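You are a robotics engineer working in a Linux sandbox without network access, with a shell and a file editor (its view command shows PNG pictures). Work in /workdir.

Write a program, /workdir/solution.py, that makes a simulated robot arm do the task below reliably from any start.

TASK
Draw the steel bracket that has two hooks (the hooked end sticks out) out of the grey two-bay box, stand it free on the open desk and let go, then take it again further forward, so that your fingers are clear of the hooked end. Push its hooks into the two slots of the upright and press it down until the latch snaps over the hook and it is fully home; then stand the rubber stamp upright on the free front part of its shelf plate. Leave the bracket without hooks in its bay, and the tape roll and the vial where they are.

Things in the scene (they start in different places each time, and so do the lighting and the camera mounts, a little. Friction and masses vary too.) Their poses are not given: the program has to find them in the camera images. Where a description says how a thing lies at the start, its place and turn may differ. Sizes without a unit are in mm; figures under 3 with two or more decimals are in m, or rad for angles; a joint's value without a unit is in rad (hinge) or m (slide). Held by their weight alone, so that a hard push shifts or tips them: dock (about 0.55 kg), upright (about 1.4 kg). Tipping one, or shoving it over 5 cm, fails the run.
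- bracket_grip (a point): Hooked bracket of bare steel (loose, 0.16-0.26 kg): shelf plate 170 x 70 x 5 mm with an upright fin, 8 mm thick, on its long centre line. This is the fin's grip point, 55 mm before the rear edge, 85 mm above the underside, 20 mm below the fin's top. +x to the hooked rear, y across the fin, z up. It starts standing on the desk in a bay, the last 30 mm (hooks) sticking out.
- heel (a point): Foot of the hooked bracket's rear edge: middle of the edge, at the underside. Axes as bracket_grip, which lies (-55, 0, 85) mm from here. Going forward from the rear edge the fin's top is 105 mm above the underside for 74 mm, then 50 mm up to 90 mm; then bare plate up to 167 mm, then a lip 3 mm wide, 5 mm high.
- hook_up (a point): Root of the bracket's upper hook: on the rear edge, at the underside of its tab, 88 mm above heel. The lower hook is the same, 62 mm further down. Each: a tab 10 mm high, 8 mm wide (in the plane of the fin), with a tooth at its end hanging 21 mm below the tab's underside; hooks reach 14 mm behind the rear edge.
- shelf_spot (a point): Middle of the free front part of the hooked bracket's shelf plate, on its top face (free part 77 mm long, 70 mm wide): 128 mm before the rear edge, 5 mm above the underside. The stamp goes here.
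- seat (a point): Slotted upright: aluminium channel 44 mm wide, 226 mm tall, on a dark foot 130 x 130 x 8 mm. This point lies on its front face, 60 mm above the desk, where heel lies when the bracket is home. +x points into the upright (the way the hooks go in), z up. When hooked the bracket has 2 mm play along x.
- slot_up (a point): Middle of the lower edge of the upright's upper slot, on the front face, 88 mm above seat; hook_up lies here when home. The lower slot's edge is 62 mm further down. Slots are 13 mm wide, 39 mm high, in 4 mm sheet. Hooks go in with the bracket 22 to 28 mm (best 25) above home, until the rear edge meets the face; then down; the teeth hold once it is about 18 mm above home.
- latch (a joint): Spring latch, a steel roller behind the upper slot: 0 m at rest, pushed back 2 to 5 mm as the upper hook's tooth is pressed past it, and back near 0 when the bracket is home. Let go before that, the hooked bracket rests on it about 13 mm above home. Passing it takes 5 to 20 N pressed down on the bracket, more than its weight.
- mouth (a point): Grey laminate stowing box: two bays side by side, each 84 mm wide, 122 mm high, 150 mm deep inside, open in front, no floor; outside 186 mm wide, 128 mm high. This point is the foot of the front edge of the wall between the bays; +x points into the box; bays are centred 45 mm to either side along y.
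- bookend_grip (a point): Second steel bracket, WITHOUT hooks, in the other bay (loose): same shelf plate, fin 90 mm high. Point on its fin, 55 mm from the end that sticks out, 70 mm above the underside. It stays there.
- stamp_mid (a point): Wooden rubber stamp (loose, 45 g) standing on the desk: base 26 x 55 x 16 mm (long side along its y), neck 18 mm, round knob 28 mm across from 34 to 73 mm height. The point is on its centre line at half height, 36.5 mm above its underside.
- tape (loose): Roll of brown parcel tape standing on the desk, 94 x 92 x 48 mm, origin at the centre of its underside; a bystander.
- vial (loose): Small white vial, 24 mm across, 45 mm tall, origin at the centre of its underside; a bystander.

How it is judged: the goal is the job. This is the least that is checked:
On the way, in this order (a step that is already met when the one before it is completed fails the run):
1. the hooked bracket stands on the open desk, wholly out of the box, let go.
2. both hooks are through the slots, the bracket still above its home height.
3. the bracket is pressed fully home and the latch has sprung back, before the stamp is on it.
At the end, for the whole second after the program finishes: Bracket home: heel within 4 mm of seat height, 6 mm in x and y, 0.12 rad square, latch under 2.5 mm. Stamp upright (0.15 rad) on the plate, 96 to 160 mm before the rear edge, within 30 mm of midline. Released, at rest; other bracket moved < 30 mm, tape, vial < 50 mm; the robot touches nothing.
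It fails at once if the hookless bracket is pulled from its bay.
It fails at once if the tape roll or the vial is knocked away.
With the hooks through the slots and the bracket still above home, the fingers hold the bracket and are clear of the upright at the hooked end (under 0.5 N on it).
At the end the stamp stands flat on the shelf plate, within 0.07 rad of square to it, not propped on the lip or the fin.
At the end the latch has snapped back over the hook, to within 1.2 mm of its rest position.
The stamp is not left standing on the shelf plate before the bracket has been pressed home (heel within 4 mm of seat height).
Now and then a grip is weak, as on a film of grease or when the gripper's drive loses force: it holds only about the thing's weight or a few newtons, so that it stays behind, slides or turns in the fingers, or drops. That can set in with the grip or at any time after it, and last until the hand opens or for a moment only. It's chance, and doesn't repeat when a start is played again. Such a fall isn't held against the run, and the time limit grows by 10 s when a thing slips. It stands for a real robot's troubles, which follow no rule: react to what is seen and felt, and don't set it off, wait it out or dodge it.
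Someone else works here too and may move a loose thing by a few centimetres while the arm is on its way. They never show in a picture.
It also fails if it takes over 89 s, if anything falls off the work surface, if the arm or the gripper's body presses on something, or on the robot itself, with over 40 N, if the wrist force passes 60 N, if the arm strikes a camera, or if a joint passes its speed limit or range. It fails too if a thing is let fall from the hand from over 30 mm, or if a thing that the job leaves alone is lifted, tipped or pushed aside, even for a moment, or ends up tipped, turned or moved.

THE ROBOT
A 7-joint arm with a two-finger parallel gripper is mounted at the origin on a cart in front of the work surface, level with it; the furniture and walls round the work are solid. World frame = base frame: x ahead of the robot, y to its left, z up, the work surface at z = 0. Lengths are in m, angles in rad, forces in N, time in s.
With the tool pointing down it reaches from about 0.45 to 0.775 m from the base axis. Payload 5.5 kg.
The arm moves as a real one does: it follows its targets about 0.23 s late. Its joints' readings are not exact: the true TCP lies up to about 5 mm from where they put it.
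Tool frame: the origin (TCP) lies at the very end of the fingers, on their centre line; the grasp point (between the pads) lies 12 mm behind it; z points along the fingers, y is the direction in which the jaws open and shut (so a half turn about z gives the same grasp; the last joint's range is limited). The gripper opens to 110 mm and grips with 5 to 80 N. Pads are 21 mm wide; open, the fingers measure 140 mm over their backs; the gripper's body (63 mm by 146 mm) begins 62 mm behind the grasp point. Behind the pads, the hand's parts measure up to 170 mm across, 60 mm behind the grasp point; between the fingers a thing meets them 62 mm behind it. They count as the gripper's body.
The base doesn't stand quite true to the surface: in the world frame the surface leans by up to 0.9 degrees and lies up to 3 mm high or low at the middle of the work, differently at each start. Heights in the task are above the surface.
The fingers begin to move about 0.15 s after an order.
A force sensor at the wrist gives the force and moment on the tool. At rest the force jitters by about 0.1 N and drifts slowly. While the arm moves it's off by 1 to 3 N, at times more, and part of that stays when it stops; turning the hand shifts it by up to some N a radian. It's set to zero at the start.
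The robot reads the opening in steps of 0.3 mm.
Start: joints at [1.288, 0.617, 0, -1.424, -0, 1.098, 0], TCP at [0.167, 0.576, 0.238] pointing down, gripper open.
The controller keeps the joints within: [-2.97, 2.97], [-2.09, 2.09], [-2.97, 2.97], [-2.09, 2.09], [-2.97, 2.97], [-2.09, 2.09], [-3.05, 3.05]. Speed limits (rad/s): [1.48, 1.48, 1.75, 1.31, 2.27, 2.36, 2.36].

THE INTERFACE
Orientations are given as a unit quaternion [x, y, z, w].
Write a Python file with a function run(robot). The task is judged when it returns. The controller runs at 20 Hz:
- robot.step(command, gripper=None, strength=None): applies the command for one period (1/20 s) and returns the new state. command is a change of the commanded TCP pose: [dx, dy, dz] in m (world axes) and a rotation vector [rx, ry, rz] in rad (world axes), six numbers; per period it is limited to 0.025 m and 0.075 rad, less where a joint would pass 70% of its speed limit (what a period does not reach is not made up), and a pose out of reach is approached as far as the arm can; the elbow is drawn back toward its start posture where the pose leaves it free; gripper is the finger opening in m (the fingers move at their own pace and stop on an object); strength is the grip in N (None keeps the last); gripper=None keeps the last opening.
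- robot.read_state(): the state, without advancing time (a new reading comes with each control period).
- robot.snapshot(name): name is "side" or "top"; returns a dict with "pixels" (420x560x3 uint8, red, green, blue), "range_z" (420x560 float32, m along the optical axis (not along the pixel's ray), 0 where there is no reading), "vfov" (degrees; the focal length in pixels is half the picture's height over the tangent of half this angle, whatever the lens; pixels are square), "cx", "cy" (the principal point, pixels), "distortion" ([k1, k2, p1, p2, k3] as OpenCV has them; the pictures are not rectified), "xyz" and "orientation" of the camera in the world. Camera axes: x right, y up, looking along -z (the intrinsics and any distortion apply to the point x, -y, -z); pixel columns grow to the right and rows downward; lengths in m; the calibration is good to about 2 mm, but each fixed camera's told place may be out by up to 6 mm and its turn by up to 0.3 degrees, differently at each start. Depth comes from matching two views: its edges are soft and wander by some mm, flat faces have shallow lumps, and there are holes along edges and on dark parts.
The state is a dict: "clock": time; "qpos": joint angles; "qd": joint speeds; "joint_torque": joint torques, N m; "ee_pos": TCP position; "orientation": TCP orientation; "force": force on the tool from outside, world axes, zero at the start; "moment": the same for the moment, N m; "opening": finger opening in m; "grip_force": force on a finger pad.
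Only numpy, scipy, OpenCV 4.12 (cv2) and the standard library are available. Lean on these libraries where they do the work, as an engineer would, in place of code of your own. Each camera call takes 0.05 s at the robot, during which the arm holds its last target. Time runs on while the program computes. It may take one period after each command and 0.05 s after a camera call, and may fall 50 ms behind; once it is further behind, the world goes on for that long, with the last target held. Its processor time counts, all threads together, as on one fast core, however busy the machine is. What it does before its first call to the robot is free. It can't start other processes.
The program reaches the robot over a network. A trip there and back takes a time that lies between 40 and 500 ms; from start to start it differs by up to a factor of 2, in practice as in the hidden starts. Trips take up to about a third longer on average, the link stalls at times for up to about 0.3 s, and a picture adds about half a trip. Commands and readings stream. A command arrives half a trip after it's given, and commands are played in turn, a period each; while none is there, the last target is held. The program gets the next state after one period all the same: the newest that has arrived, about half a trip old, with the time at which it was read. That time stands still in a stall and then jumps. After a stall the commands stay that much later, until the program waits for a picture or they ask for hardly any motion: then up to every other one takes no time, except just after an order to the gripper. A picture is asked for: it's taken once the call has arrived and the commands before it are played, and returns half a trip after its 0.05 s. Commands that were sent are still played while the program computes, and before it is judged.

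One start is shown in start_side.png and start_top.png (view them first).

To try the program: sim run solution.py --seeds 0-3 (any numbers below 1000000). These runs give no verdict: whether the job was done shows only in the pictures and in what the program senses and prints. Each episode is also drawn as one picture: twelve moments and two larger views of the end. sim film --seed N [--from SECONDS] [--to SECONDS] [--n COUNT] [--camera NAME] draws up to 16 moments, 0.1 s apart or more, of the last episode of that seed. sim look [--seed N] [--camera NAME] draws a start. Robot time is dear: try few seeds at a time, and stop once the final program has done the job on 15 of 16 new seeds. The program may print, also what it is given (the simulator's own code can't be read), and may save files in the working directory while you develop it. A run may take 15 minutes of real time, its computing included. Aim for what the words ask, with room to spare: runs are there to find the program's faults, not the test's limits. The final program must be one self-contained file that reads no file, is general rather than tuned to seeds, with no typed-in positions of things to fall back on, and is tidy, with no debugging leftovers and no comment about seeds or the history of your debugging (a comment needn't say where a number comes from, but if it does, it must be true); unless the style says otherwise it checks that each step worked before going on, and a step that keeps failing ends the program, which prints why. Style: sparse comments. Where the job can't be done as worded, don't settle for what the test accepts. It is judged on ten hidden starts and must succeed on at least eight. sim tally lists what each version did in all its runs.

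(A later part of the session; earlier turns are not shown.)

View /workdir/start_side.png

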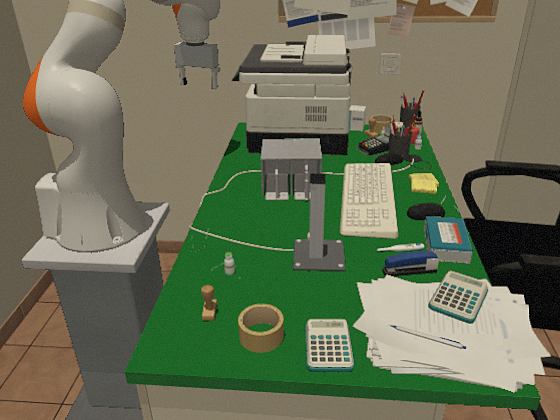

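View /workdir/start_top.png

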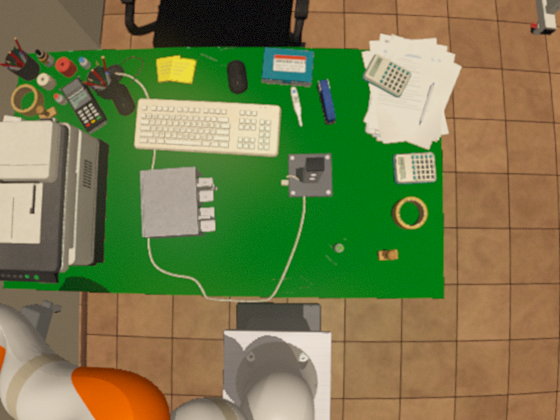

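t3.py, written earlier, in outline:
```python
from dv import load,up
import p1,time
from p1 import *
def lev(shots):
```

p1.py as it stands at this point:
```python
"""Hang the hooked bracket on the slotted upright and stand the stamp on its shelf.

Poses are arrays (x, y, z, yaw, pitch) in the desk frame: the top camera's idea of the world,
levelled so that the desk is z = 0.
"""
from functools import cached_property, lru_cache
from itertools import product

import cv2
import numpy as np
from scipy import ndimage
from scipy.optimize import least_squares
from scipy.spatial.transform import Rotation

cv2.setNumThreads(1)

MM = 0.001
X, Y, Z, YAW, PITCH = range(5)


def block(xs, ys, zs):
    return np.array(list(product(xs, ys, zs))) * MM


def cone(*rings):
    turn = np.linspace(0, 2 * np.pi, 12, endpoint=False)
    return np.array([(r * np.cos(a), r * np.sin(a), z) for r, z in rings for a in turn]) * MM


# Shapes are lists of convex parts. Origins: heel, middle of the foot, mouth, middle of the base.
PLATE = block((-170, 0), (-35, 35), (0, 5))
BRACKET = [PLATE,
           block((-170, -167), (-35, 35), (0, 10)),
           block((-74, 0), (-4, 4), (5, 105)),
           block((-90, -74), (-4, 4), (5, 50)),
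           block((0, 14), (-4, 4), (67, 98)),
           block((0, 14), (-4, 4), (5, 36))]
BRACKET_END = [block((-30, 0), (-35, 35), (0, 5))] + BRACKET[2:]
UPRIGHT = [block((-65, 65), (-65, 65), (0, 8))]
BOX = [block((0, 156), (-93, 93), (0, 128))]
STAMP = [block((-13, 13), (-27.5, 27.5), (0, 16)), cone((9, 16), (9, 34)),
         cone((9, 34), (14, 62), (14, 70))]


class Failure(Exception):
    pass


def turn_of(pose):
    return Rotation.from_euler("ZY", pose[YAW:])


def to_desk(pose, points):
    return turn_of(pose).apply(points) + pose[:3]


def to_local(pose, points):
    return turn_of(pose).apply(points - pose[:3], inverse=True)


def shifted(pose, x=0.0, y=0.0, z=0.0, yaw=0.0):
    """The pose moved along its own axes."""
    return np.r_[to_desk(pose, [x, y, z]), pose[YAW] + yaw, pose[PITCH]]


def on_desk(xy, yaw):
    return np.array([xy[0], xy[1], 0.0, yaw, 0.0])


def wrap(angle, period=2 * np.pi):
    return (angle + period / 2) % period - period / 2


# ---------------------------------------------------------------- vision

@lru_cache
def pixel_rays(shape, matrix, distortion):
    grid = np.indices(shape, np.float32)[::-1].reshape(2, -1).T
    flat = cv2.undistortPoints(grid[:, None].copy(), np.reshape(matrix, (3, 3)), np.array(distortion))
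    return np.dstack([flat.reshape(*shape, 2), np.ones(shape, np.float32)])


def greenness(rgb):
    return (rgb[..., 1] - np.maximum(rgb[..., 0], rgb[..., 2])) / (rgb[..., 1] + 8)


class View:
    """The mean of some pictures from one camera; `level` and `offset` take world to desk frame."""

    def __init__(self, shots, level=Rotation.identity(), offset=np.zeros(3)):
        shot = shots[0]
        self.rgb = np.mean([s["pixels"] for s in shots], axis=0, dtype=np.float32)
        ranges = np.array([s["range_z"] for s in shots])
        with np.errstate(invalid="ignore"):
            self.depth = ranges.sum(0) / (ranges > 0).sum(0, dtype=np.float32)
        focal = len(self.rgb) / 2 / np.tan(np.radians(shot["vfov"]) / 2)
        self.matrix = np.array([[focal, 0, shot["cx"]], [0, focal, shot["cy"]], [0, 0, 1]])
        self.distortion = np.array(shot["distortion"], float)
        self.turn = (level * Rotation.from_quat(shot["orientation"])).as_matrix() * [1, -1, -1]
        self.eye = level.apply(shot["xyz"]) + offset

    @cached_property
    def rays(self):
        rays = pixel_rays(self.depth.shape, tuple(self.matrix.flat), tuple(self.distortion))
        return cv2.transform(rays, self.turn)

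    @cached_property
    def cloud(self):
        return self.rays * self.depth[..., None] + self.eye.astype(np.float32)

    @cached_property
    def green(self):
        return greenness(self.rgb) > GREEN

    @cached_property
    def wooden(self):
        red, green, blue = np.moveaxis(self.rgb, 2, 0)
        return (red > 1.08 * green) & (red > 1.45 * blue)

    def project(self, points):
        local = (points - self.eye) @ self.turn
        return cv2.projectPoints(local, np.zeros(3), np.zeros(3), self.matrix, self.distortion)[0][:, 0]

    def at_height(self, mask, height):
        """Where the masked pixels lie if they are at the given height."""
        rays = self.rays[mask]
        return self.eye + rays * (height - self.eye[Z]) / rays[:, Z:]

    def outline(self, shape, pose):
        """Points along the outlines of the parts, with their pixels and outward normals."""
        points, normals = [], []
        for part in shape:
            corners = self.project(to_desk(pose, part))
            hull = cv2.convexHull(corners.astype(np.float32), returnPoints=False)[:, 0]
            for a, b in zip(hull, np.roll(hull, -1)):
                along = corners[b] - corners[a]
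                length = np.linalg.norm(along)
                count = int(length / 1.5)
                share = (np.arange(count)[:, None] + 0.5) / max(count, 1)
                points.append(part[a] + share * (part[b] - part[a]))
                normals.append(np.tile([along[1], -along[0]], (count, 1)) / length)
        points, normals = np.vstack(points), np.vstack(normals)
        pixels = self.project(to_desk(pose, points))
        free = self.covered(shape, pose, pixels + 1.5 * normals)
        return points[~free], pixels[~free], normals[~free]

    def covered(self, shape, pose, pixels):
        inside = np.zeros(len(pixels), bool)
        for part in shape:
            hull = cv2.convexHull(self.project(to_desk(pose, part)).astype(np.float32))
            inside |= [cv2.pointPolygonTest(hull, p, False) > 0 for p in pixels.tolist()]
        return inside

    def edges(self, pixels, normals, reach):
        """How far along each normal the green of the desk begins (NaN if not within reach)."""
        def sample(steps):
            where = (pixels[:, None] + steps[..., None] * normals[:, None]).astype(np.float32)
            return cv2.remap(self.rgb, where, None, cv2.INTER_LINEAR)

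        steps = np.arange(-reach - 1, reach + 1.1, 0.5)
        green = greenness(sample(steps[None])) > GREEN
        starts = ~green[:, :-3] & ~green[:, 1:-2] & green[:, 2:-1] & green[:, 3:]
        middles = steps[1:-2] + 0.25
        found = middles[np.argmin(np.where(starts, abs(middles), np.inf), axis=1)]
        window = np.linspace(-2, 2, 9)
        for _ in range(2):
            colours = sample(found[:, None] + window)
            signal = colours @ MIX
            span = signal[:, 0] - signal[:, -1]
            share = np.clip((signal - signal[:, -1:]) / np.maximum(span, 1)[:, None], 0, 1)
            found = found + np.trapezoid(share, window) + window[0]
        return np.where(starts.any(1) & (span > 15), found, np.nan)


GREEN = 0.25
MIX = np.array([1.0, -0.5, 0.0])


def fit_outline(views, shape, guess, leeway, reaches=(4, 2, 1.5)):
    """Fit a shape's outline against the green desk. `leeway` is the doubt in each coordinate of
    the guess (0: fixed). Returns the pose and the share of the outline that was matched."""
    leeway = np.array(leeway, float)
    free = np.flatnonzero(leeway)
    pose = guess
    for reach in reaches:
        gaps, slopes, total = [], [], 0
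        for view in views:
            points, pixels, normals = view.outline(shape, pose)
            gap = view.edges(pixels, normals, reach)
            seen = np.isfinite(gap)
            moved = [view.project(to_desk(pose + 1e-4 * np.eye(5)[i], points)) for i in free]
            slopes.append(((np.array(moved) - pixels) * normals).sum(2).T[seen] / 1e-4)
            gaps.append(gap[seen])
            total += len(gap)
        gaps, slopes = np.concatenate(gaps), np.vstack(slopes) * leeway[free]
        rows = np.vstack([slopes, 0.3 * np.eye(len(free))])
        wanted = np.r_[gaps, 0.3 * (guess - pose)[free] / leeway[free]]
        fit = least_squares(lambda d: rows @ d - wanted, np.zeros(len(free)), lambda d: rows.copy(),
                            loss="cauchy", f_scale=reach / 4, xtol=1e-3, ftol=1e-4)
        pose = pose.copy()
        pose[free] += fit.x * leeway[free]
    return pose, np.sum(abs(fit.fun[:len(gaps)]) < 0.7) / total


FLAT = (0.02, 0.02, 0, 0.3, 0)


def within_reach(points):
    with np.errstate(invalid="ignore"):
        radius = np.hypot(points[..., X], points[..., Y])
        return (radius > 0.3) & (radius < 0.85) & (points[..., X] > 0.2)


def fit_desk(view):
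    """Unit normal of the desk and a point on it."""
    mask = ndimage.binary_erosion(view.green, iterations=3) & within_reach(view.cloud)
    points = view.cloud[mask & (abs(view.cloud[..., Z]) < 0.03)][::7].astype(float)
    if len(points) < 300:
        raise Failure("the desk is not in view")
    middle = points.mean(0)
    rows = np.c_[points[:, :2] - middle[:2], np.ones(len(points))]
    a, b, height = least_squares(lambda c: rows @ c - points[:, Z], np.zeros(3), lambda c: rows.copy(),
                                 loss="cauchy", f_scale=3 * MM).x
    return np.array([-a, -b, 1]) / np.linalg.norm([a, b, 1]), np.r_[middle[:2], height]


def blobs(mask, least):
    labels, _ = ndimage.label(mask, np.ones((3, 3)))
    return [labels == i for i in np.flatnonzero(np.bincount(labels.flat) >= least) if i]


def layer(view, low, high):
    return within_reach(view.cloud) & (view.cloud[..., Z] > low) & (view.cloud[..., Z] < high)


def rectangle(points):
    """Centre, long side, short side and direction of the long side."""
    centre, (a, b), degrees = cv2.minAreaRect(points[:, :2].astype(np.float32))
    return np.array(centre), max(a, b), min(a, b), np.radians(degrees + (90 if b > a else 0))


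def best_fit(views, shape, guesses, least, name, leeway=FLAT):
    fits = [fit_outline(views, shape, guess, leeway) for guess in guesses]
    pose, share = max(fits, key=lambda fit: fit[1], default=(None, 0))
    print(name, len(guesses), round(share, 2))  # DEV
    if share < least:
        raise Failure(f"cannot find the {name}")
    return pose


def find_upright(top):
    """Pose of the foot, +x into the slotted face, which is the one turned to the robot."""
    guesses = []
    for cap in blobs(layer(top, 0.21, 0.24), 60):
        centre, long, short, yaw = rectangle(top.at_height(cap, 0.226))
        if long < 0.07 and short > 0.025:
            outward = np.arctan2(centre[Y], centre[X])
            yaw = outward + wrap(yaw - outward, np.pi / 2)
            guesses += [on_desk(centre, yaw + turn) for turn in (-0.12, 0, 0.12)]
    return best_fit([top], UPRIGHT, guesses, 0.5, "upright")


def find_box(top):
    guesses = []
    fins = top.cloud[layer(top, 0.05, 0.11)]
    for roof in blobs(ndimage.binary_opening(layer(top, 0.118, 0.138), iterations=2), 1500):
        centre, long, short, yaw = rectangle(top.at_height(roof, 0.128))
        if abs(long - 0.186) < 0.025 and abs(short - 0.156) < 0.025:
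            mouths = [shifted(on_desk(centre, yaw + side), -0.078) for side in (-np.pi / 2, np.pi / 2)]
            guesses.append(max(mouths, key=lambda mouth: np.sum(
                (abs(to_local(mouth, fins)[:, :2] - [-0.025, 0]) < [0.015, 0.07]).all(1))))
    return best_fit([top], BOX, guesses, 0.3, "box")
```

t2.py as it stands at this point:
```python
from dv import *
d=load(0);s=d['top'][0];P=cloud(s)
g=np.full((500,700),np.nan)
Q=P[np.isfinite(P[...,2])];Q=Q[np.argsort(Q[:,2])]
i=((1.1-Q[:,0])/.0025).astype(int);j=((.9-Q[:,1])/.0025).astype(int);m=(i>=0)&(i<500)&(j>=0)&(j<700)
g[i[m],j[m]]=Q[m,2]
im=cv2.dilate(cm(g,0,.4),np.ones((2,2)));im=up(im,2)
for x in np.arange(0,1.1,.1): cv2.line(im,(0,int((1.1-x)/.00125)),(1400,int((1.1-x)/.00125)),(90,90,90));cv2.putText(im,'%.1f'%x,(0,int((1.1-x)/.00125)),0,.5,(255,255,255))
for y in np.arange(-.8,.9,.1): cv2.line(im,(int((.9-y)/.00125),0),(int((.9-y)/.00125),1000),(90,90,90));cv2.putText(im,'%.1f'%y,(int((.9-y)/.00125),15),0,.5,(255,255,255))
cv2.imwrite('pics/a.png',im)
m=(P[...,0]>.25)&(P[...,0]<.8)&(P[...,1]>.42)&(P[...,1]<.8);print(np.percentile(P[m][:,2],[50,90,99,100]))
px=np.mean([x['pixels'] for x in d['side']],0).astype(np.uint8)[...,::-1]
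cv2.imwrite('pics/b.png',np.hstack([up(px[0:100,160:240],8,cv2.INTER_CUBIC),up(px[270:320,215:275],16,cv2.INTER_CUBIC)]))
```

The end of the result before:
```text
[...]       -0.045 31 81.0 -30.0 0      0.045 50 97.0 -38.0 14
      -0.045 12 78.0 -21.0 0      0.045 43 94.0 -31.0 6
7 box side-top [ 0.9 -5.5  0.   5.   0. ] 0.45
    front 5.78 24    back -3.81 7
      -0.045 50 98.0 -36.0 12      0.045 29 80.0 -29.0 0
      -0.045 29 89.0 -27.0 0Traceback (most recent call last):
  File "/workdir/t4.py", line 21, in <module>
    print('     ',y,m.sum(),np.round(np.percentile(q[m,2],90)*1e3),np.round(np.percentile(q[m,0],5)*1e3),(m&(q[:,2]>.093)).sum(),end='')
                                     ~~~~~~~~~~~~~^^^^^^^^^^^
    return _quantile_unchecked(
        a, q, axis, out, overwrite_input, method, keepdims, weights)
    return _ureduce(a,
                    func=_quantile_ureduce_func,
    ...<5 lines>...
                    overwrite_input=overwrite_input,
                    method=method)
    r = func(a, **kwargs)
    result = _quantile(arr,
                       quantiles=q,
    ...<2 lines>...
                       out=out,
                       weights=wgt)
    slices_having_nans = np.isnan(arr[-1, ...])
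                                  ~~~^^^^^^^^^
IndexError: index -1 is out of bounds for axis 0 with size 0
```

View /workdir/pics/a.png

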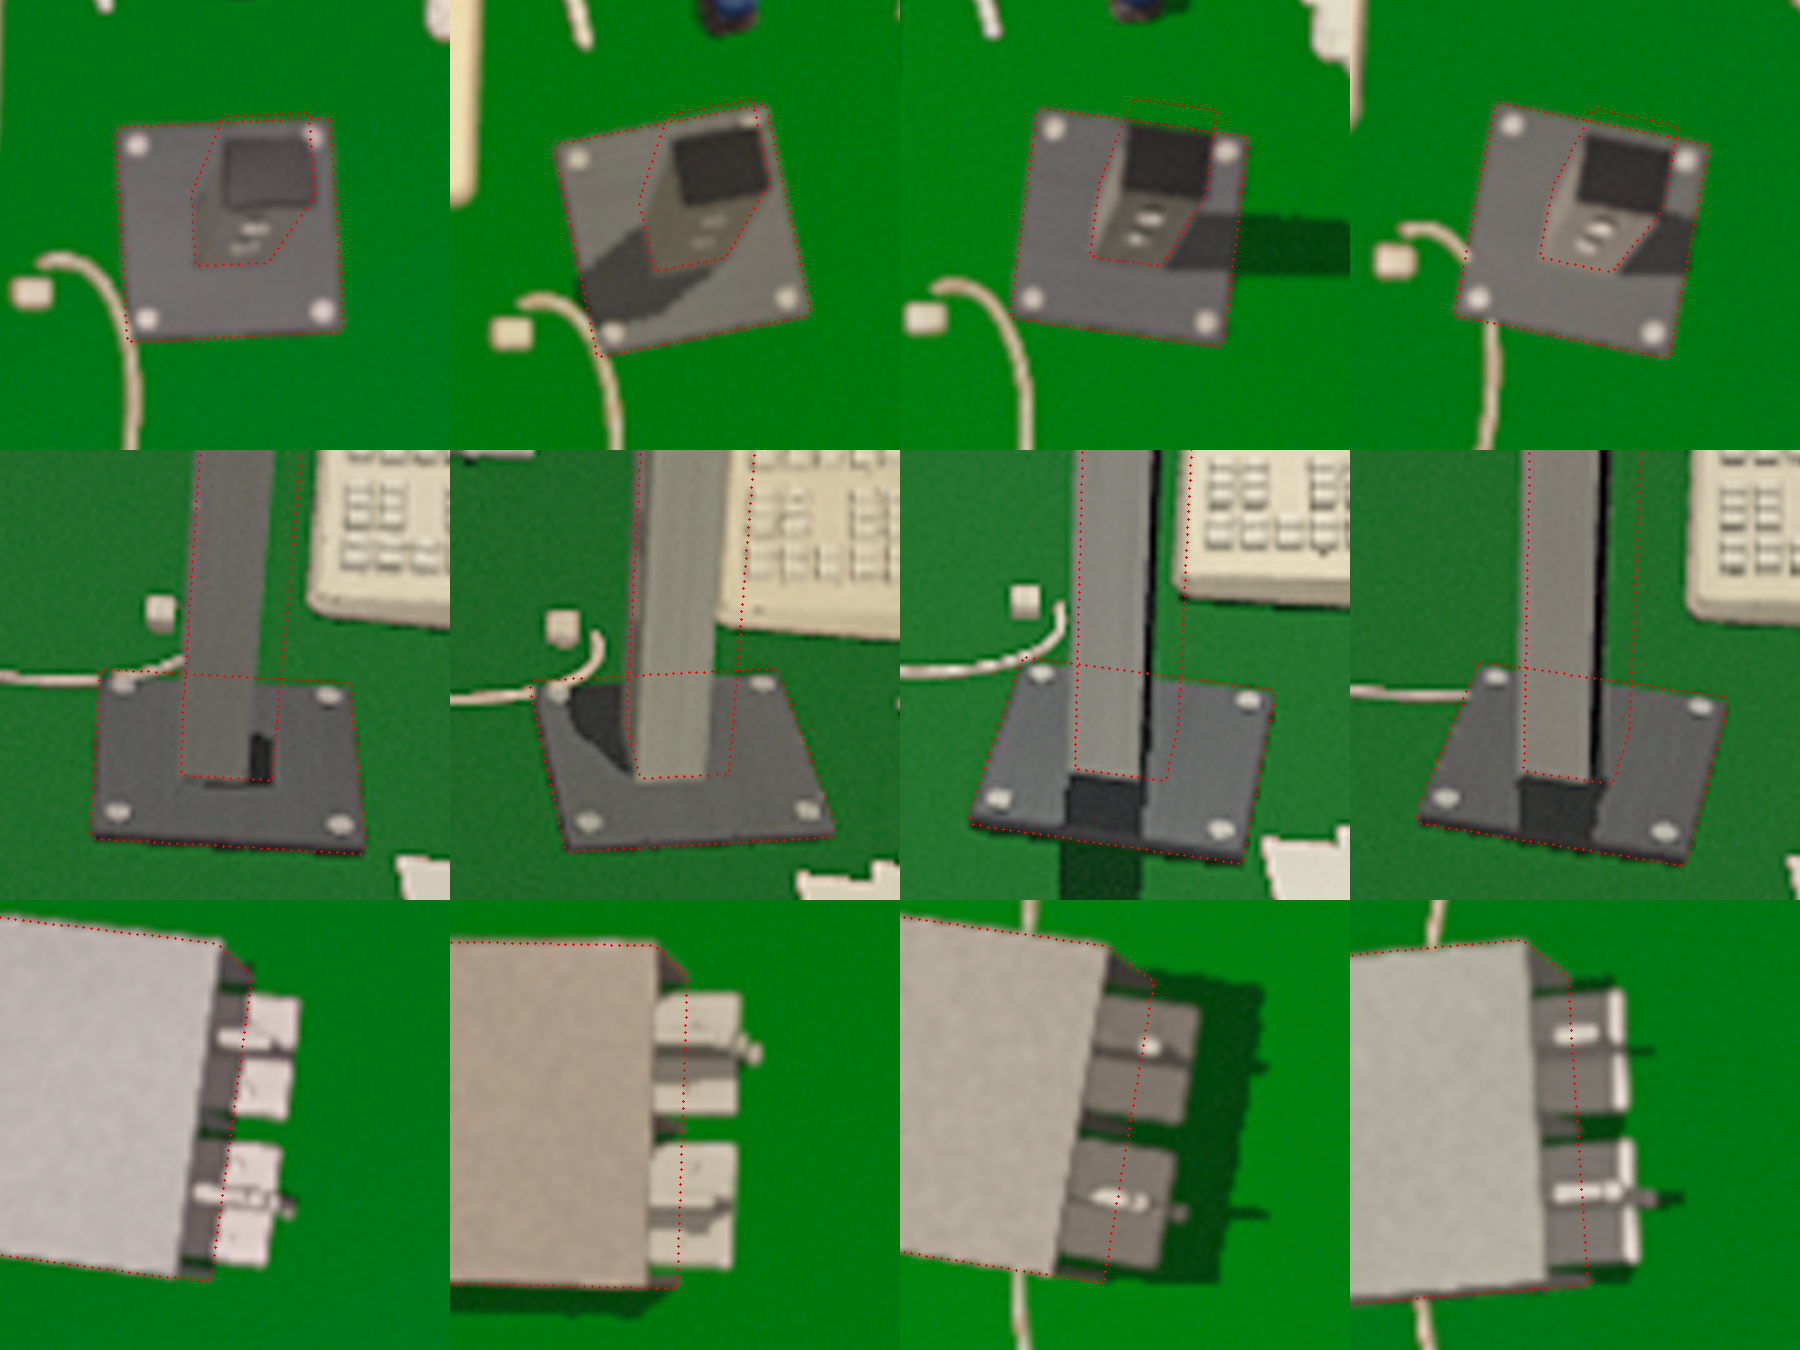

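```bash
cd /workdir; python3 - <<'E'
s=open('p1.py').read()
s=s.replace("(x, y, z, yaw, pitch) in","(x, y, z, yaw, pitch, roll) in").replace("X, Y, Z, YAW, PITCH = range(5)","X, Y, Z, YAW, PITCH, ROLL = range(6)")
s=s.replace('"ZY"','"ZYX"').replace("np.eye(5)","np.eye(6)").replace("FLAT = (0.02, 0.02, 0, 0.3, 0)","FLAT = (0.02, 0.02, 0, 0.3, 0, 0)")
a=s.index("def shifted");b=s.index("def wrap")
s=s[:a]+'''def compose(pose, local):
    return np.r_[to_desk(pose, local[:3]), (turn_of(pose) * turn_of(local)).as_euler("ZYX")]


def relative(pose, other):
    """`other` in the frame of `pose`."""
    return np.r_[to_local(pose, other[:3]), (turn_of(pose).inv() * turn_of(other)).as_euler("ZYX")]


def shifted(pose, x=0.0, y=0.0, z=0.0, yaw=0.0, pitch=0.0, roll=0.0):
    return compose(pose, np.array([x, y, z, yaw, pitch, roll]))


def on_desk(xy, yaw):
    return np.array([xy[0], xy[1], 0.0, yaw, 0.0, 0.0])


def at_z(pose, z):
    return np.r_[pose[:Z], z, pose[YAW:]]


'''+s[b:]
s=s.replace("from scipy.spatial.transform","from scipy.spatial import KDTree\nfrom scipy.spatial.transform")
s+='''

def fin_points(top, box, bay):
    points = to_local(box, top.cloud[layer(top, 0.05, 0.125)])
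    return points[(abs(points[:, Y] - bay) < 0.02) & (points[:, X] < -0.008) & (points[:, X] > -0.07)]


def find_hooked_bay(top, box):
    """The hooked fin is the taller one and sticks out further."""
    def size(bay):
        points = fin_points(top, box, bay)
        return np.percentile(points[:, Z], 90) - np.percentile(points[:, X], 5) if len(points) else 0

    return max((-BAY, BAY), key=size)


BAY = 0.045


def find_bracket(top, box, bay, near):
    """The hooked bracket standing on the desk, in its bay or out of it."""
    local = to_local(box, top.cloud.reshape(-1, 3)).reshape(top.cloud.shape)
    boxed = (local[..., X] > -0.006) | ((local[..., X] > -0.045) & (abs(local[..., Y] + bay) < 0.03))
    boxed &= (abs(local[..., Y]) < 0.11) & (local[..., X] < 0.2)
    close = np.linalg.norm(top.cloud[..., :2] - near[:2], axis=2) < 0.3
    fins = layer(top, 0.055, 0.12) & close & ~boxed & ~ndimage.binary_dilation(top.cloud[..., Z] > 0.14, iterations=3)
    guesses = []
    for fin in blobs(fins, 15):
        points = top.at_height(fin, 0.1)
        centre, long, short, yaw = rectangle(points)
        inside = local[fin]
        if inside[:, X].max() > -0.015 and abs(np.median(inside[:, Y]) - bay) < 0.02:
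            guesses.append(shifted(box, inside[:, X].min() + 0.011, bay, yaw=np.pi))
        elif 0.06 < long < 0.13 and short < 0.04:
            guesses += [shifted(on_desk(centre, yaw + turn), 0.03) for turn in (0, np.pi)]
    return best_fit([top], BRACKET, guesses, 0.2, "hooked bracket")


def find_stamp(top):
    guesses = []
    wood = ndimage.binary_closing(top.wooden & layer(top, -0.01, 0.09))
    for blob in blobs(wood, 60):
        knob = blob & (top.cloud[..., Z] > 0.056)
        if blob.sum() < 400 and knob.sum() > 8:
            centre = top.at_height(knob, 0.07).mean(0)
            yaw = rectangle(top.at_height(blob, 0.02))[3] + np.pi / 2
            guesses += [on_desk(centre, yaw + turn) for turn in (-0.35, 0, 0.35)]
    return best_fit([top], STAMP, guesses, 0.45, "stamp standing on the desk")


def changed_share(before, after, shape, pose):
    """How much of the shape's place in the picture has turned to or from desk green."""
    place = np.zeros(before.depth.shape, np.uint8)
    for part in shape:
        corners = before.project(to_desk(pose, part)).round().astype(np.int32)
        cv2.fillConvexPoly(place, cv2.convexHull(corners), 1)
    around = ndimage.binary_dilation(place, iterations=2)
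    return np.sum(abs(greenness(before.rgb[around]) - greenness(after.rgb[around])) > 0.3) / place.sum()


class Cameras:
    """Both cameras, brought into the desk frame by the desk's plane and the upright's foot."""

    def __init__(self, robot):
        self.robot = robot
        self.frames, normals, heights = {}, {}, {}
        shots = {name: self.shoot(name, 2) for name in ("top", "side")}
        for name in shots:
            normals[name], point = fit_desk(View(shots[name]))
            level = Rotation.align_vectors([0, 0, 1], normals[name])[0]
            self.frames[name] = level, at_z(point, 0) - level.apply(point)
        self.first = View(shots["top"], *self.frames["top"])
        self.foot = find_upright(self.first)
        level, offset = self.frames["side"]
        seen, _ = fit_outline([View(shots["side"], level, offset)], UPRIGHT, self.foot, FLAT, (8, 4, 2, 1.5))
        self.frames["side"] = level, offset + (self.foot - seen)[:3]
        self.first_side = View(shots["side"], *self.frames["side"])

    def shoot(self, name, count):
        return [self.robot.snapshot(name) for _ in range(count)]

    def view(self, name, count=1):
        return View(self.shoot(name, count), *self.frames[name])

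    def world_to_desk(self):
        """Both cameras' estimates of the transform, averaged at the upright's foot."""
        level = Rotation.concatenate([level for level, _ in self.frames.values()]).mean([0.6, 0.4])
        foot = np.mean([turn.apply(self.foot[:3] - offset, inverse=True)
                        for turn, offset in self.frames.values()], axis=0)
        return level, self.foot[:3] - level.apply(foot)


# ---------------------------------------------------------------- motion

PERIOD = 0.05
FINGERS_DOWN = Rotation.from_euler("y", np.pi)


class Slip(Failure):
    pass


class Arm:
    """Moves the hand in the desk frame. A hand pose has z up and y across the jaws."""

    def __init__(self, robot, level, offset):
        self.robot, self.level, self.offset = robot, level, offset
        self.state = robot.read_state()
        self.least_opening = None
        self.resync()

    def resync(self):
        self.sent = np.array(self.state["ee_pos"]), Rotation.from_quat(self.state["orientation"])

    def in_desk(self, position, turn):
        return np.r_[self.level.apply(position) + self.offset,
                     (self.level * turn * FINGERS_DOWN).as_euler("ZYX")]

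    @property
    def target(self):
        return self.in_desk(*self.sent)

    @property
    def pose(self):
        return self.in_desk(self.state["ee_pos"], Rotation.from_quat(self.state["orientation"]))

    @property
    def force(self):
        return self.level.apply(self.state["force"])

    def step(self, pose=None, **grip):
        command = np.zeros(6)
        if pose is not None:
            goal = (self.level.apply(pose[:3] - self.offset, inverse=True),
                    self.level.inv() * turn_of(pose) * FINGERS_DOWN)
            command = np.r_[goal[0] - self.sent[0], (goal[1] * self.sent[1].inv()).as_rotvec()]
            self.sent = goal
        self.state = self.robot.step(command, **grip)
        if self.least_opening and self.state["opening"] < self.least_opening:
            self.least_opening = None
            raise Slip("the fingers lost their hold")

    def wait(self, seconds):
        for _ in range(round(seconds / PERIOD)):
            self.step()

    def settle(self):
        until = self.state["clock"] + 0.35
        for _ in range(50):
            self.step()
            if self.state["clock"] > until and np.abs(self.state["qd"]).max() < 0.008:
                return

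    def glide(self, goals, speed):
        """Command a path through the goals, corners and ends rounded off."""
        poses = np.array([self.target, *goals])
        legs = np.diff(poses, axis=0)
        times = np.maximum(np.linalg.norm(legs[:, :3], axis=1) / speed,
                           np.linalg.norm(legs[:, 3:], axis=1) / min(1.2, 7 * speed))
        times = np.r_[0, np.cumsum(times + 1e-6)]
        window = np.hanning(9 if speed > 0.05 else 5)[1:-1]
        ticks = np.arange(1 - len(window), times[-1] / PERIOD + len(window)) * PERIOD
        path = [np.convolve(np.interp(ticks, times, axis), window / window.sum(), "valid") for axis in poses.T]
        yield from np.transpose(path)

    def move(self, *goals, speed=0.25):
        for _ in range(3):
            for pose in self.glide(goals, speed):
                self.step(pose)
            self.settle()
            miss = relative(goals[-1], self.pose)
            if np.linalg.norm(miss[:3]) < 3 * MM and np.linalg.norm(miss[3:]) < 0.015:
                return
            print("miss", np.round(miss * 1000, 1))  # DEV
            self.resync()
            goals = goals[-1:]
        raise Failure("the arm cannot reach its goal")

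    def push(self, goal, speed, limit, bias=None):
        """Move straight towards the goal; stop if more than `limit` N resist. True if they did."""
        direction = goal[:3] - self.target[:3]
        direction /= np.linalg.norm(direction)
        bias = self.force if bias is None else bias
        for pose in [*self.glide([goal], speed), *[goal] * 8]:
            self.step(pose)
            if (bias - self.force) @ direction > limit:
                ahead = (pose - self.pose)[:3] @ direction
                self.step(np.r_[pose[:3] - ahead * direction, pose[3:]])
                self.settle()
                return True
        return False

    def grip(self, opening, strength=None):
        self.least_opening = None
        self.step(gripper=opening, strength=strength)
        until = self.state["clock"] + 0.4
        openings = []
        for _ in range(50):
            self.step()
            openings.append((self.state["clock"], self.state["opening"]))
            recent = [value for clock, value in openings if clock > self.state["clock"] - 0.16]
            if self.state["clock"] > until and len(recent) > 2 and np.ptp(recent) < 0.4 * MM:
                break
        return self.state["opening"]

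    def grasp(self, width, margin, strength):
        opening = self.grip(0.0, strength)
        if abs(opening - width) > margin:
            raise Slip(f"the fingers closed to {opening / MM:.0f} mm, not {width / MM:.0f} mm")
        self.least_opening = width / 2
'''
open('p1.py','w').write(s)
E
cat > log.py <<'E'
import pickle as _pk, os as _os, time as _time, traceback as _tb
class _Rec:
    def __init__(s, r): s.r=r; s.steps=[]; s.shots=[]; s.notes=[]; s.last=None
    def read_state(s): s.last=s.r.read_state(); return s.last
    def step(s, c, gripper=None, strength=None):
        s.last=s.r.step(c, gripper=gripper, strength=strength); s.steps.append((np.array(c),gripper,s.last)); return s.last
    def snapshot(s, n):
        x=s.r.snapshot(n); s.shots.append((n,len(s.steps),x)); return x
_print=print
_rec=None
def print(*a):
    t=_rec.last['clock'] if _rec and _rec.last else 0
    a=[np.round(x*1000,1).tolist() if isinstance(x,np.ndarray) else x for x in a]
    _rec.notes.append((len(_rec.steps),a)); _print('%5.1f'%t,*a)
_run=run
def run(robot):
    global _rec
    _rec=_Rec(robot)
    try: _run(_rec)
    except Exception: _print(_tb.format_exc())
    finally:
        tag='%d'%(_rec.shots[0][2]['xyz'][0]*1e5)
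        _print('log',tag)
        _pk.dump((_rec.steps,_rec.shots,_rec.notes),open('/workdir/data/r%s.pkl'%tag,'wb'))
E
cat > t5.py <<'E'
from t3 import *
class R:
    def __init__(s,d): s.d=d
    def snapshot(s,n): s.d[n]=s.d[n][1:]+s.d[n][:1]; return s.d[n][0]
if __name__=='__main__':
  ims=[]
  for k in range(8):
    t=time.process_time()
    c=Cameras(R(load(k)));top=c.first
    b=find_box(top);bay=find_hooked_bay(top,b);br=find_bracket(top,b,bay,b);st=find_stamp(top)
    print(k,bay,np.round(relative(b,br)*1000,1),np.round(st*1000,1),time.process_time()-t)
    ss,sh=fit_outline([c.first_side],STAMP,st,FLAT);print('  side stamp',np.round((ss-st)*1e3,1),sh)
    ims.append(np.vstack([draw(top,[(BRACKET,br)],br,5)[75:-75],draw(top,[(STAMP,st)],st,5)[125:-125],draw(c.first_side,[(STAMP,st)],st,5)[50:-150]]))
  cv2.imwrite('pics/a.png',np.vstack([np.hstack(ims[:4]),np.hstack(ims[4:])]))
E
python3 t5.py | grep -v '^upr\|^box'
```

View /workdir/pics/a.png

```text
hooked bracket 2 0.25
stamp standing on the desk 3 0.86
0 0.045 [  -32.9    43.8     0.  -3139.      0.      0. ] [ 441.6 -303.3    0.  2801.     0.     0. ] 0.6962374029999998
  side stamp [-0.3  0.7  0.  63.3  0.   0. ] 0.7049180327868853
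hooked bracket 1 0.28
stamp standing on the desk 3 0.6
1 -0.045 [ -33.   -46.1    0.  3138.9    0.     0. ] [ 543.9 -323.7    0.  3568.     0.     0. ] 0.5909920939999997
  side stamp [ -2.    0.6   0.  -12.7   0.    0. ] 0.7878787878787878
hooked bracket 3 0.25
stamp standing on the desk 3 0.91
2 0.045 [  -29.9    42.3     0.  -3028.6     0.      0. ] [ 540.3 -390.4    0.  2765.4    0.     0. ] 0.6214760629999998
  side stamp [ 0.1  0.5  0.  75.   0.   0. ] 0.726027397260274
hooked bracket 1 0.22
stamp standing on the desk 3 0.88
3 0.045 [  -31.7    44.2     0.  -3048.6     0.      0. ] [ 370.2 -247.4    0.  2520.7    0.     0. ] 0.5862332539999997
  side stamp [ 0.3 -1.5  0.  77.6  0.   0. ] 0.8571428571428571
hooked bracket 1 0.3
stamp standing on the desk 3 0.6
4 0.045 [ -34.    45.9    0.  3135.8    0.     0. ] [ 444.5 -215.7    0.  3478.     0.     0. ] 0.3873995690000003
  side stamp [  0.6  -6.1   0.  -72.4   0.    0. ] 0.7142857142857143
hooked bracket 1 0.28
stamp standing on the desk 3 0.71
5 -0.045 [ -32.2  -44.7    0.  3135.     0.     0. ] [ 443.7 -300.4    0.  3313.7    0.     0. ] 0.38040819999999975
  side stamp [  0.4  -0.4   0.  -23.3   0.    0. ] 0.7966101694915254
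hooked bracket 2 0.29
stamp standing on the desk 3 0.81
6 0.045 [  -32.9    46.5     0.  -3140.3     0.      0. ] [ 521.  -338.5    0.  3200.4    0.     0. ] 0.47556495200000004
  side stamp [-1.5  1.3  0.  48.3  0.   0. ] 0.8245614035087719
hooked bracket 2 0.28
stamp standing on the desk 3 0.71
7 -0.045 [ -32.9  -45.7    0.  3128.     0.     0. ] [ 371.1 -250.8    0.  2856.5    0.     0. ] 0.41206937300000046
  side stamp [-1.5  0.   0.  82.8  0.   0. ] 0.6885245901639344
```

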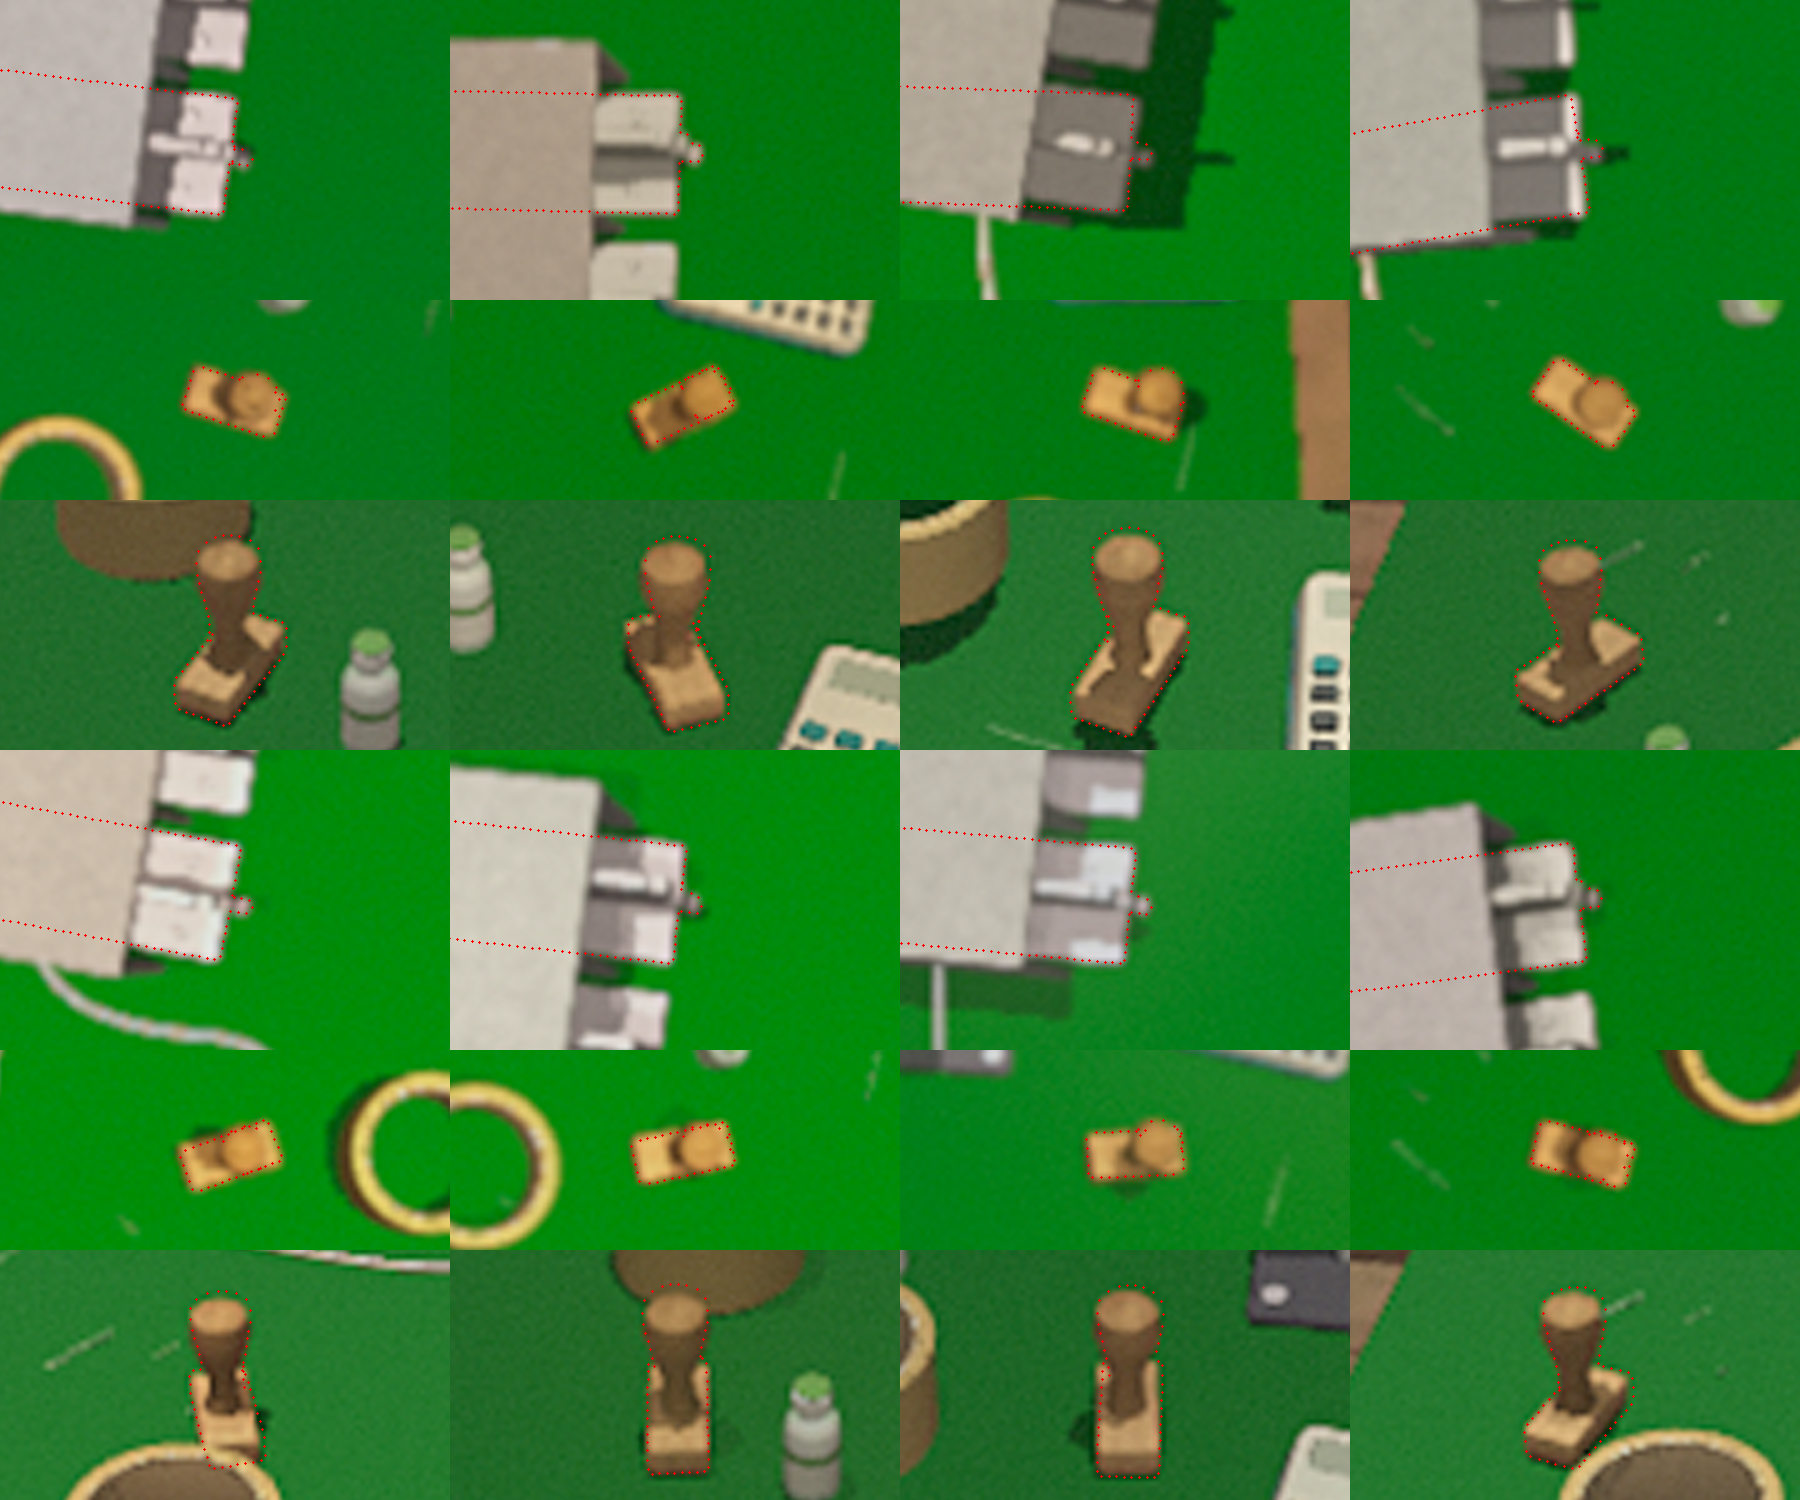

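```bash
cd /workdir; python3 - <<'E'
s=open('p1.py').read()
s=s.replace("BRACKET_END = [block((-30, 0), (-35, 35), (0, 5))] + BRACKET[2:]\n","")
a=s.index("def find_bracket");b=s.index("def find_stamp")
s=s[:a]+'''def exposed(box, bracket):
    """The bracket's shape as far as it is outside the box."""
    heel = relative(box, bracket)
    length = 0.012 - heel[X] if in_box(box, bracket) else 1.0
    return [np.maximum(part, [-length, -1, -1]) for part in BRACKET if part[:, X].max() > -length]


def in_box(box, bracket):
    plate = to_local(box, to_desk(bracket, PLATE))
    return np.any((plate[:, X] > -0.01) & (abs(plate[:, Y]) < 0.093))


def find_bracket(top, box, bay, near):
    """The hooked bracket standing on the desk, in its bay or out of it."""
    local = to_local(box, top.cloud.reshape(-1, 3)).reshape(top.cloud.shape)
    boxed = (local[..., X] > -0.006) | ((local[..., X] > -0.045) & (abs(local[..., Y] + bay) < 0.03))
    boxed &= (abs(local[..., Y]) < 0.11) & (local[..., X] < 0.2)
    close = np.linalg.norm(top.cloud[..., :2] - near[:2], axis=2) < 0.3
    tall = ndimage.binary_dilation(top.cloud[..., Z] > 0.14, iterations=3)
    guesses = []
    for fin in blobs(layer(top, 0.055, 0.12) & close & ~boxed & ~tall, 15):
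        centre, long, short, yaw = rectangle(top.at_height(fin, 0.1))
        inside = local[fin]
        if inside[:, X].max() > -0.015 and abs(np.median(inside[:, Y]) - bay) < 0.02:
            guess = shifted(box, inside[:, X].min() + 0.011, bay, yaw=np.pi)
            return best_fit([top], exposed(box, guess), [guess], 0.25, "hooked bracket in its bay",
                            (0.02, 0.02, 0, 0.004, 0, 0))
        if 0.06 < long < 0.13 and short < 0.04:
            guesses += [shifted(on_desk(centre, yaw + turn), 0.03) for turn in (0, np.pi)]
    return best_fit([top], BRACKET, guesses, 0.4, "hooked bracket standing on the desk")


'''+s[b:]
s=s.replace("cone((9, 34), (14, 62), (14, 70))","cone((9, 34), (14, 64), (10, 72))")
open('p1.py','w').write(s)
E
cat > p2.py <<'E'


# ---------------------------------------------------------------- the job

FACE = -0.025
FIN = 0.008
FIN_GRIP_HEIGHT = 0.077
FRONT_GRIP = np.array([-0.053, 0, FIN_GRIP_HEIGHT, 0, 0, 0])
WRIST = 0.284
LEAST_RADIUS = 0.44


class Job:
    def __init__(self, robot):
        self.cameras = Cameras(robot)
        self.top, self.side = self.cameras.first, self.cameras.first_side
        self.seat = shifted(self.cameras.foot, FACE, z=0.06)
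        self.box = find_box(self.top)
        self.bay = find_hooked_bay(self.top, self.box)
        self.bracket = find_bracket(self.top, self.box, self.bay, self.box)
        self.arm = Arm(robot, *self.cameras.world_to_desk())
        print("seat", self.seat, "box", self.box, "bracket", self.bracket)  # DEV

    def swing_in(self):
        """From the start pose to the front of the box, on an arc inside the desk's tall things."""
        start = self.arm.target
        angles = np.linspace(np.arctan2(start[Y], start[X]), np.arctan2(self.box[Y], self.box[X]), 5)
        yaws = np.linspace(start[YAW], self.bracket[YAW], 6)
        return [at_z(on_desk(0.46 * np.array([np.cos(a), np.sin(a)]), yaw), start[Z])
                for a, yaw in zip(angles[:-1], yaws)]

    def look(self):
        """Take the arm out of the top camera's way and picture the desk."""
        here = self.arm.target
        xy = self.box[:2] * max(1, 0.52 / np.linalg.norm(self.box[:2]))
        height = max(here[Z], 0.17)
        self.arm.move(at_z(here, height), at_z(on_desk(xy, here[YAW]), height))
        self.top, self.side = self.cameras.view("top", 2), self.cameras.view("side")

    def lean_out(self, bracket, grip):
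        """The bracket's pose rolled just enough to keep the wrist within the arm's reach."""
        rolls = [shifted(bracket, roll=roll) for size in np.arange(0, 0.26, 0.02) for roll in (size, -size)]
        radii = [np.linalg.norm(shifted(compose(pose, grip), z=WRIST)[:2]) for pose in rolls]
        return rolls[np.argmax(np.minimum(radii, LEAST_RADIUS))]

    def free_spot(self, start):
        """Where to stand the bracket: facing the upright, near it, with a clear way from `start`."""
        top = self.top
        clutter = ndimage.binary_opening(~top.green, np.ones((2, 2))) & layer(top, -0.02, 0.3)
        points = top.cloud[clutter]
        own = (abs(to_local(self.bracket, points)[:, :2] - [-0.078, 0]) < [0.105, 0.043]).all(1)
        tree = KDTree(points[~own, :2])
        rim = np.array(list(product(np.linspace(-0.17, 0.01, 7), (-0.035, 0, 0.035), [0])))

        def crowding(pose, room):
            return np.sum(np.maximum(room - tree.query(to_desk(pose, rim)[:, :2], distance_upper_bound=room)[0], 0))

        def cost(spot):
            return (3 * crowding(spot, 0.035) + np.linalg.norm((spot - self.seat)[:2])
                    + sum(crowding(pose, 0.025) for pose in np.linspace(start, spot, 6)[1:-1]))

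        spots = [at_z(shifted(self.seat, x, y), 0) for x, y in
                 product(np.arange(-0.15, 0.03, 0.02), np.arange(0.13, 0.3, 0.02))]
        spots = [spot for spot in spots if np.linalg.norm(compose(spot, FRONT_GRIP)[:2]) > LEAST_RADIUS + 0.03]
        return min(spots, key=cost)

    def take(self, pose, shape, grip, hover, opening, via=()):
        """Lower the open hand round a thing, unless the side camera shows that it has been moved."""
        hand = compose(pose, grip)
        self.arm.step(gripper=opening)
        self.arm.move(*via, at_z(hand, hover))
        self.cameras.view("top")  # DEV
        change = changed_share(self.side, self.cameras.view("side"), shape, pose)
        print("change", change)  # DEV
        if change > 0.15:
            raise Failure("it was moved")
        if self.arm.push(hand, 0.05, 7):
            raise Failure("the fingers met something on the way down")

    def draw_out(self, via):
        arm = self.arm
        out = -relative(self.box, self.bracket)[X]
        grip = np.array([max(0.028 - out, -0.015), 0, FIN_GRIP_HEIGHT + 0.003, 0, 0, 0])
        drawn = [shifted(self.box, -x, self.bay, z, yaw=np.pi)
                 for x, z in ((out, 0.005), (max(out, 0.09), 0.007), (max(out, 0.15), 0.014), (max(out, 0.21), 0.014))]
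        spot = self.free_spot(drawn[-1])
        print("spot", spot)  # DEV
        self.take(self.bracket, exposed(self.box, self.bracket)[:1], grip, 0.15, 0.045, via)
        arm.grasp(FIN, 0.003, 70)
        print("gripped")  # DEV
        path = [compose(self.lean_out(pose, grip), grip) for pose in drawn]
        arm.move(path[0], speed=0.03)
        arm.move(*path[1:], speed=0.1)
        print("drawn", path[-1])  # DEV
        swing = np.linspace(drawn[-1], at_z(spot, 0.01), 5)[1:]
        arm.move(*[compose(self.lean_out(pose, grip), grip) for pose in swing], speed=0.15)
        self.set_down(spot, grip)

    def set_down(self, spot, grip):
        arm = self.arm
        print("set down", arm.push(compose(at_z(spot, -0.004), grip), 0.01, 3))  # DEV
        hand = arm.pose
        print("hand", relative(spot, hand), "grip", grip)  # DEV
        self.cameras.view("side"); self.cameras.view("top")  # DEV
        arm.grip(0.045)
        before = self.cameras.view("side")
        self.look()
        self.bracket = find_bracket(self.top, self.box, self.bay, spot)
        print("change", changed_share(before, self.side, [PLATE], self.bracket))  # DEV
        miss = relative(spot, self.bracket)
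        print("miss", miss)  # DEV
        u1, u2 = -turn_of(self.box).apply([1, 0, 0]), turn_of(spot).apply([1, 0, 0])
        v2 = turn_of(spot).apply([0, 1, 0])
        along = (miss[X] + miss[Y] * v2 @ u1) / (1 - u1 @ u2)
        print("calib", np.array([along, miss[Y]]))  # DEV
        arm.offset = arm.offset + along * u2 + miss[Y] * v2

    def see_held(self, expected):
        pose, share = fit_outline([self.cameras.view("side")], BRACKET, expected, (0.02, 0, 0.02, 0, 0.3, 0))
        print("held", relative(expected, pose), round(share, 2))  # DEV
        return pose

    def hang(self):
        arm, grip = self.arm, FRONT_GRIP

        def hand(x, y, z):
            return compose(shifted(self.seat, x, y, z), grip)

        self.take(self.bracket, [PLATE], grip, 0.14, 0.045)
        arm.grasp(FIN, 0.003, 80)
        self.see_held(self.bracket)
        lifted = at_z(self.bracket, 0.085)
        arm.move(compose(lifted, grip), speed=0.15)
        self.see_held(lifted)
        arm.move(hand(-0.04, 0.07, 0.025), hand(-0.035, 0, 0.025), hand(-0.02, 0, 0.025), speed=0.15)
        self.see_held(shifted(self.seat, -0.02, 0, 0.025))
        bias = arm.force
        print("enter", arm.push(hand(-0.009, 0, 0.025), 0.008, 2.5, bias), relative(hand(0, 0, 0), arm.pose))
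        print("face", arm.push(hand(0.004, 0, 0.025), 0.006, 2.5, bias), relative(hand(0, 0, 0), arm.pose))
        x = relative(hand(0, 0, 0), arm.pose)[X] - 0.001
        if x < -0.006:
            raise Failure("blocked")
        arm.move(hand(x, 0, 0.025), speed=0.02)
        for y in (0.006, -0.006):  # DEV
            print("side", arm.push(hand(x, y, 0.025), 0.004, 2), relative(hand(0, 0, 0), arm.pose))  # DEV
            arm.move(hand(x, 0, 0.025), speed=0.02)  # DEV
        print("press", arm.push(hand(x, 0, -0.004), 0.008, 26, bias), relative(hand(0, 0, 0), arm.pose))
        self.see_held(self.seat)
        arm.grip(0.045)
        arm.move(at_z(arm.target, 0.2))
        self.see_held(self.seat)

    def place_stamp(self):
        arm = self.arm
        stamp = find_stamp(self.top)
        stamp[YAW] = self.seat[YAW] + wrap(stamp[YAW] - self.seat[YAW], np.pi)
        grip = np.array([0, 0, 0.049, 0, 0, 0])
        back = at_z(shifted(self.seat, -0.14), 0.2)
        self.take(stamp, STAMP, grip, 0.13, 0.06, [back, at_z(stamp, 0.19)])
        arm.grasp(0.026, 0.006, 15)
        print("stamp", arm.state["opening"])  # DEV
        shelf = shifted(self.seat, -0.129, 0, 0.005)
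        above = compose(shifted(shelf, z=0.035), grip)
        arm.move(at_z(arm.target, above[Z]), above, speed=0.2)
        self.cameras.view("side")
        print("shelf", arm.push(compose(shifted(shelf, z=-0.005), grip), 0.015, 2), relative(compose(shelf, grip), arm.pose))
        arm.grip(0.06)
        arm.move(at_z(arm.target, 0.22))
        print(fit_outline([self.cameras.view("side")], STAMP, shelf, (0.02, 0, 0.02, 0.1, 0.3, 0)))


def run(robot):
    job = Job(robot)
    job.draw_out(job.swing_in())
    job.hang()
    job.place_stamp()
E
cat p1.py p2.py log.py > dev.py; sim run dev.py --seeds 0
```

```text
seed 0: ran (59.66 s, 0.09 s of it while the program computed)
  peaks (forces smoothed over 0.04 s; joint_speed as a share of its limit): {'wrist_N': 47.18, 'joint_speed': 0.58}
  printed:
      0.0 upright 3 0.95
      0.0 box 1 0.77
      0.0 hooked bracket in its bay 1 0.62
      0.6 seat [591.4, -122.8, 60.0, -196.1, 0.0, 0.0] box [508.0, 300.4, 0.0, 1658.6, 0.0, 0.0] bracket [465.3, 263.5, 0.0, -1492.7, 0.0, 0.0]
      0.6 spot [548.1, 18.4, 0.0, -196.1, 0.0, 0.0]
      6.4 change 0.0
      9.2 gripped
     14.7 drawn [481.1, 92.4, 94.0, -1483.0, 0.0, 0.0]
     22.5 set down True
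     22.5 hand [-5.2, -0.0, 82.4, 0.0, 0.2, -0.1] grip [-5.1, 0.0, 80.0, 0.0, 0.0, 0.0]
     27.6 hooked bracket standing on the desk 2 0.57
     27.6 change 0.0
     27.6 miss [7.7, 4.2, 0.0, 8.3, 0.0, 0.0]
     27.6 calib [5.1, 4.2]
     30.5 change 0.0
     33.1 held [0.2, 0.0, -0.7, 0.0, 2.8, 0.0] 0.79
     34.7 held [0.0, 0.0, -0.3, 0.0, 1.3, 0.0] 0.64
     36.8 held [0.4, 0.1, -0.9, 0.0, -1.1, 0.0] 0.77
     38.9 enter False [-9.1, 0.0, 24.9, 0.0, 0.2, 0.0]
     41.1 face True [-0.6, 0.0, 24.9, 0.0, 0.2, 0.0]
     43.1 side True [-1.7, 2.1, 24.9, -0.1, 0.1, -0.1]
     45.4 side True [-1.7, -3.1, 24.9, 0.0, 0.2, 0.0]
     50.3 press True [-1.0, -0.0, -1.0, -0.0, -1.9, -0.1]
     50.3 held [0.5, 0.1, -1.2, 0.0, -6.9, 0.0] 0.5
     52.3 held [1.2, 0.2, -1.1, 0.0, -20.4, 0.0] 0.48
     52.3 stamp standing on the desk 3 0.86
     54.7 change 0.0074487895716946
     57.7 stamp 0.025784
    Traceback (most recent call last):
      File "/workdir/dev.py", line 702, in run
        try: _run(_rec)
             ~~~~^^^^^^
      File "/workdir/dev.py", line 683, in run
        job.place_stamp()
        ~~~~~~~~~~~~~~~^^
      File "/workdir/dev.py", line 671, in place_stamp
        arm.move(at_z(arm.target, above[Z]), above, speed=0.2)
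        ~~~~~~~~^^^^^^^^^^^^^^^^^^^^^^^^^^^^^^^^^^^^^^^^^^^^^^
      File "/workdir/dev.py", line 466, in move
        self.step(pose)
        ~~~~~~~~~^^^^^^
      File "/workdir/dev.py", line 438, in step
        raise Slip("the fingers lost their hold")
    program.Slip: the fingers lost their hold
    
    log 38813
seed 0 drawn, picture: /workdir/pics/film_9_0.png
1 run
```

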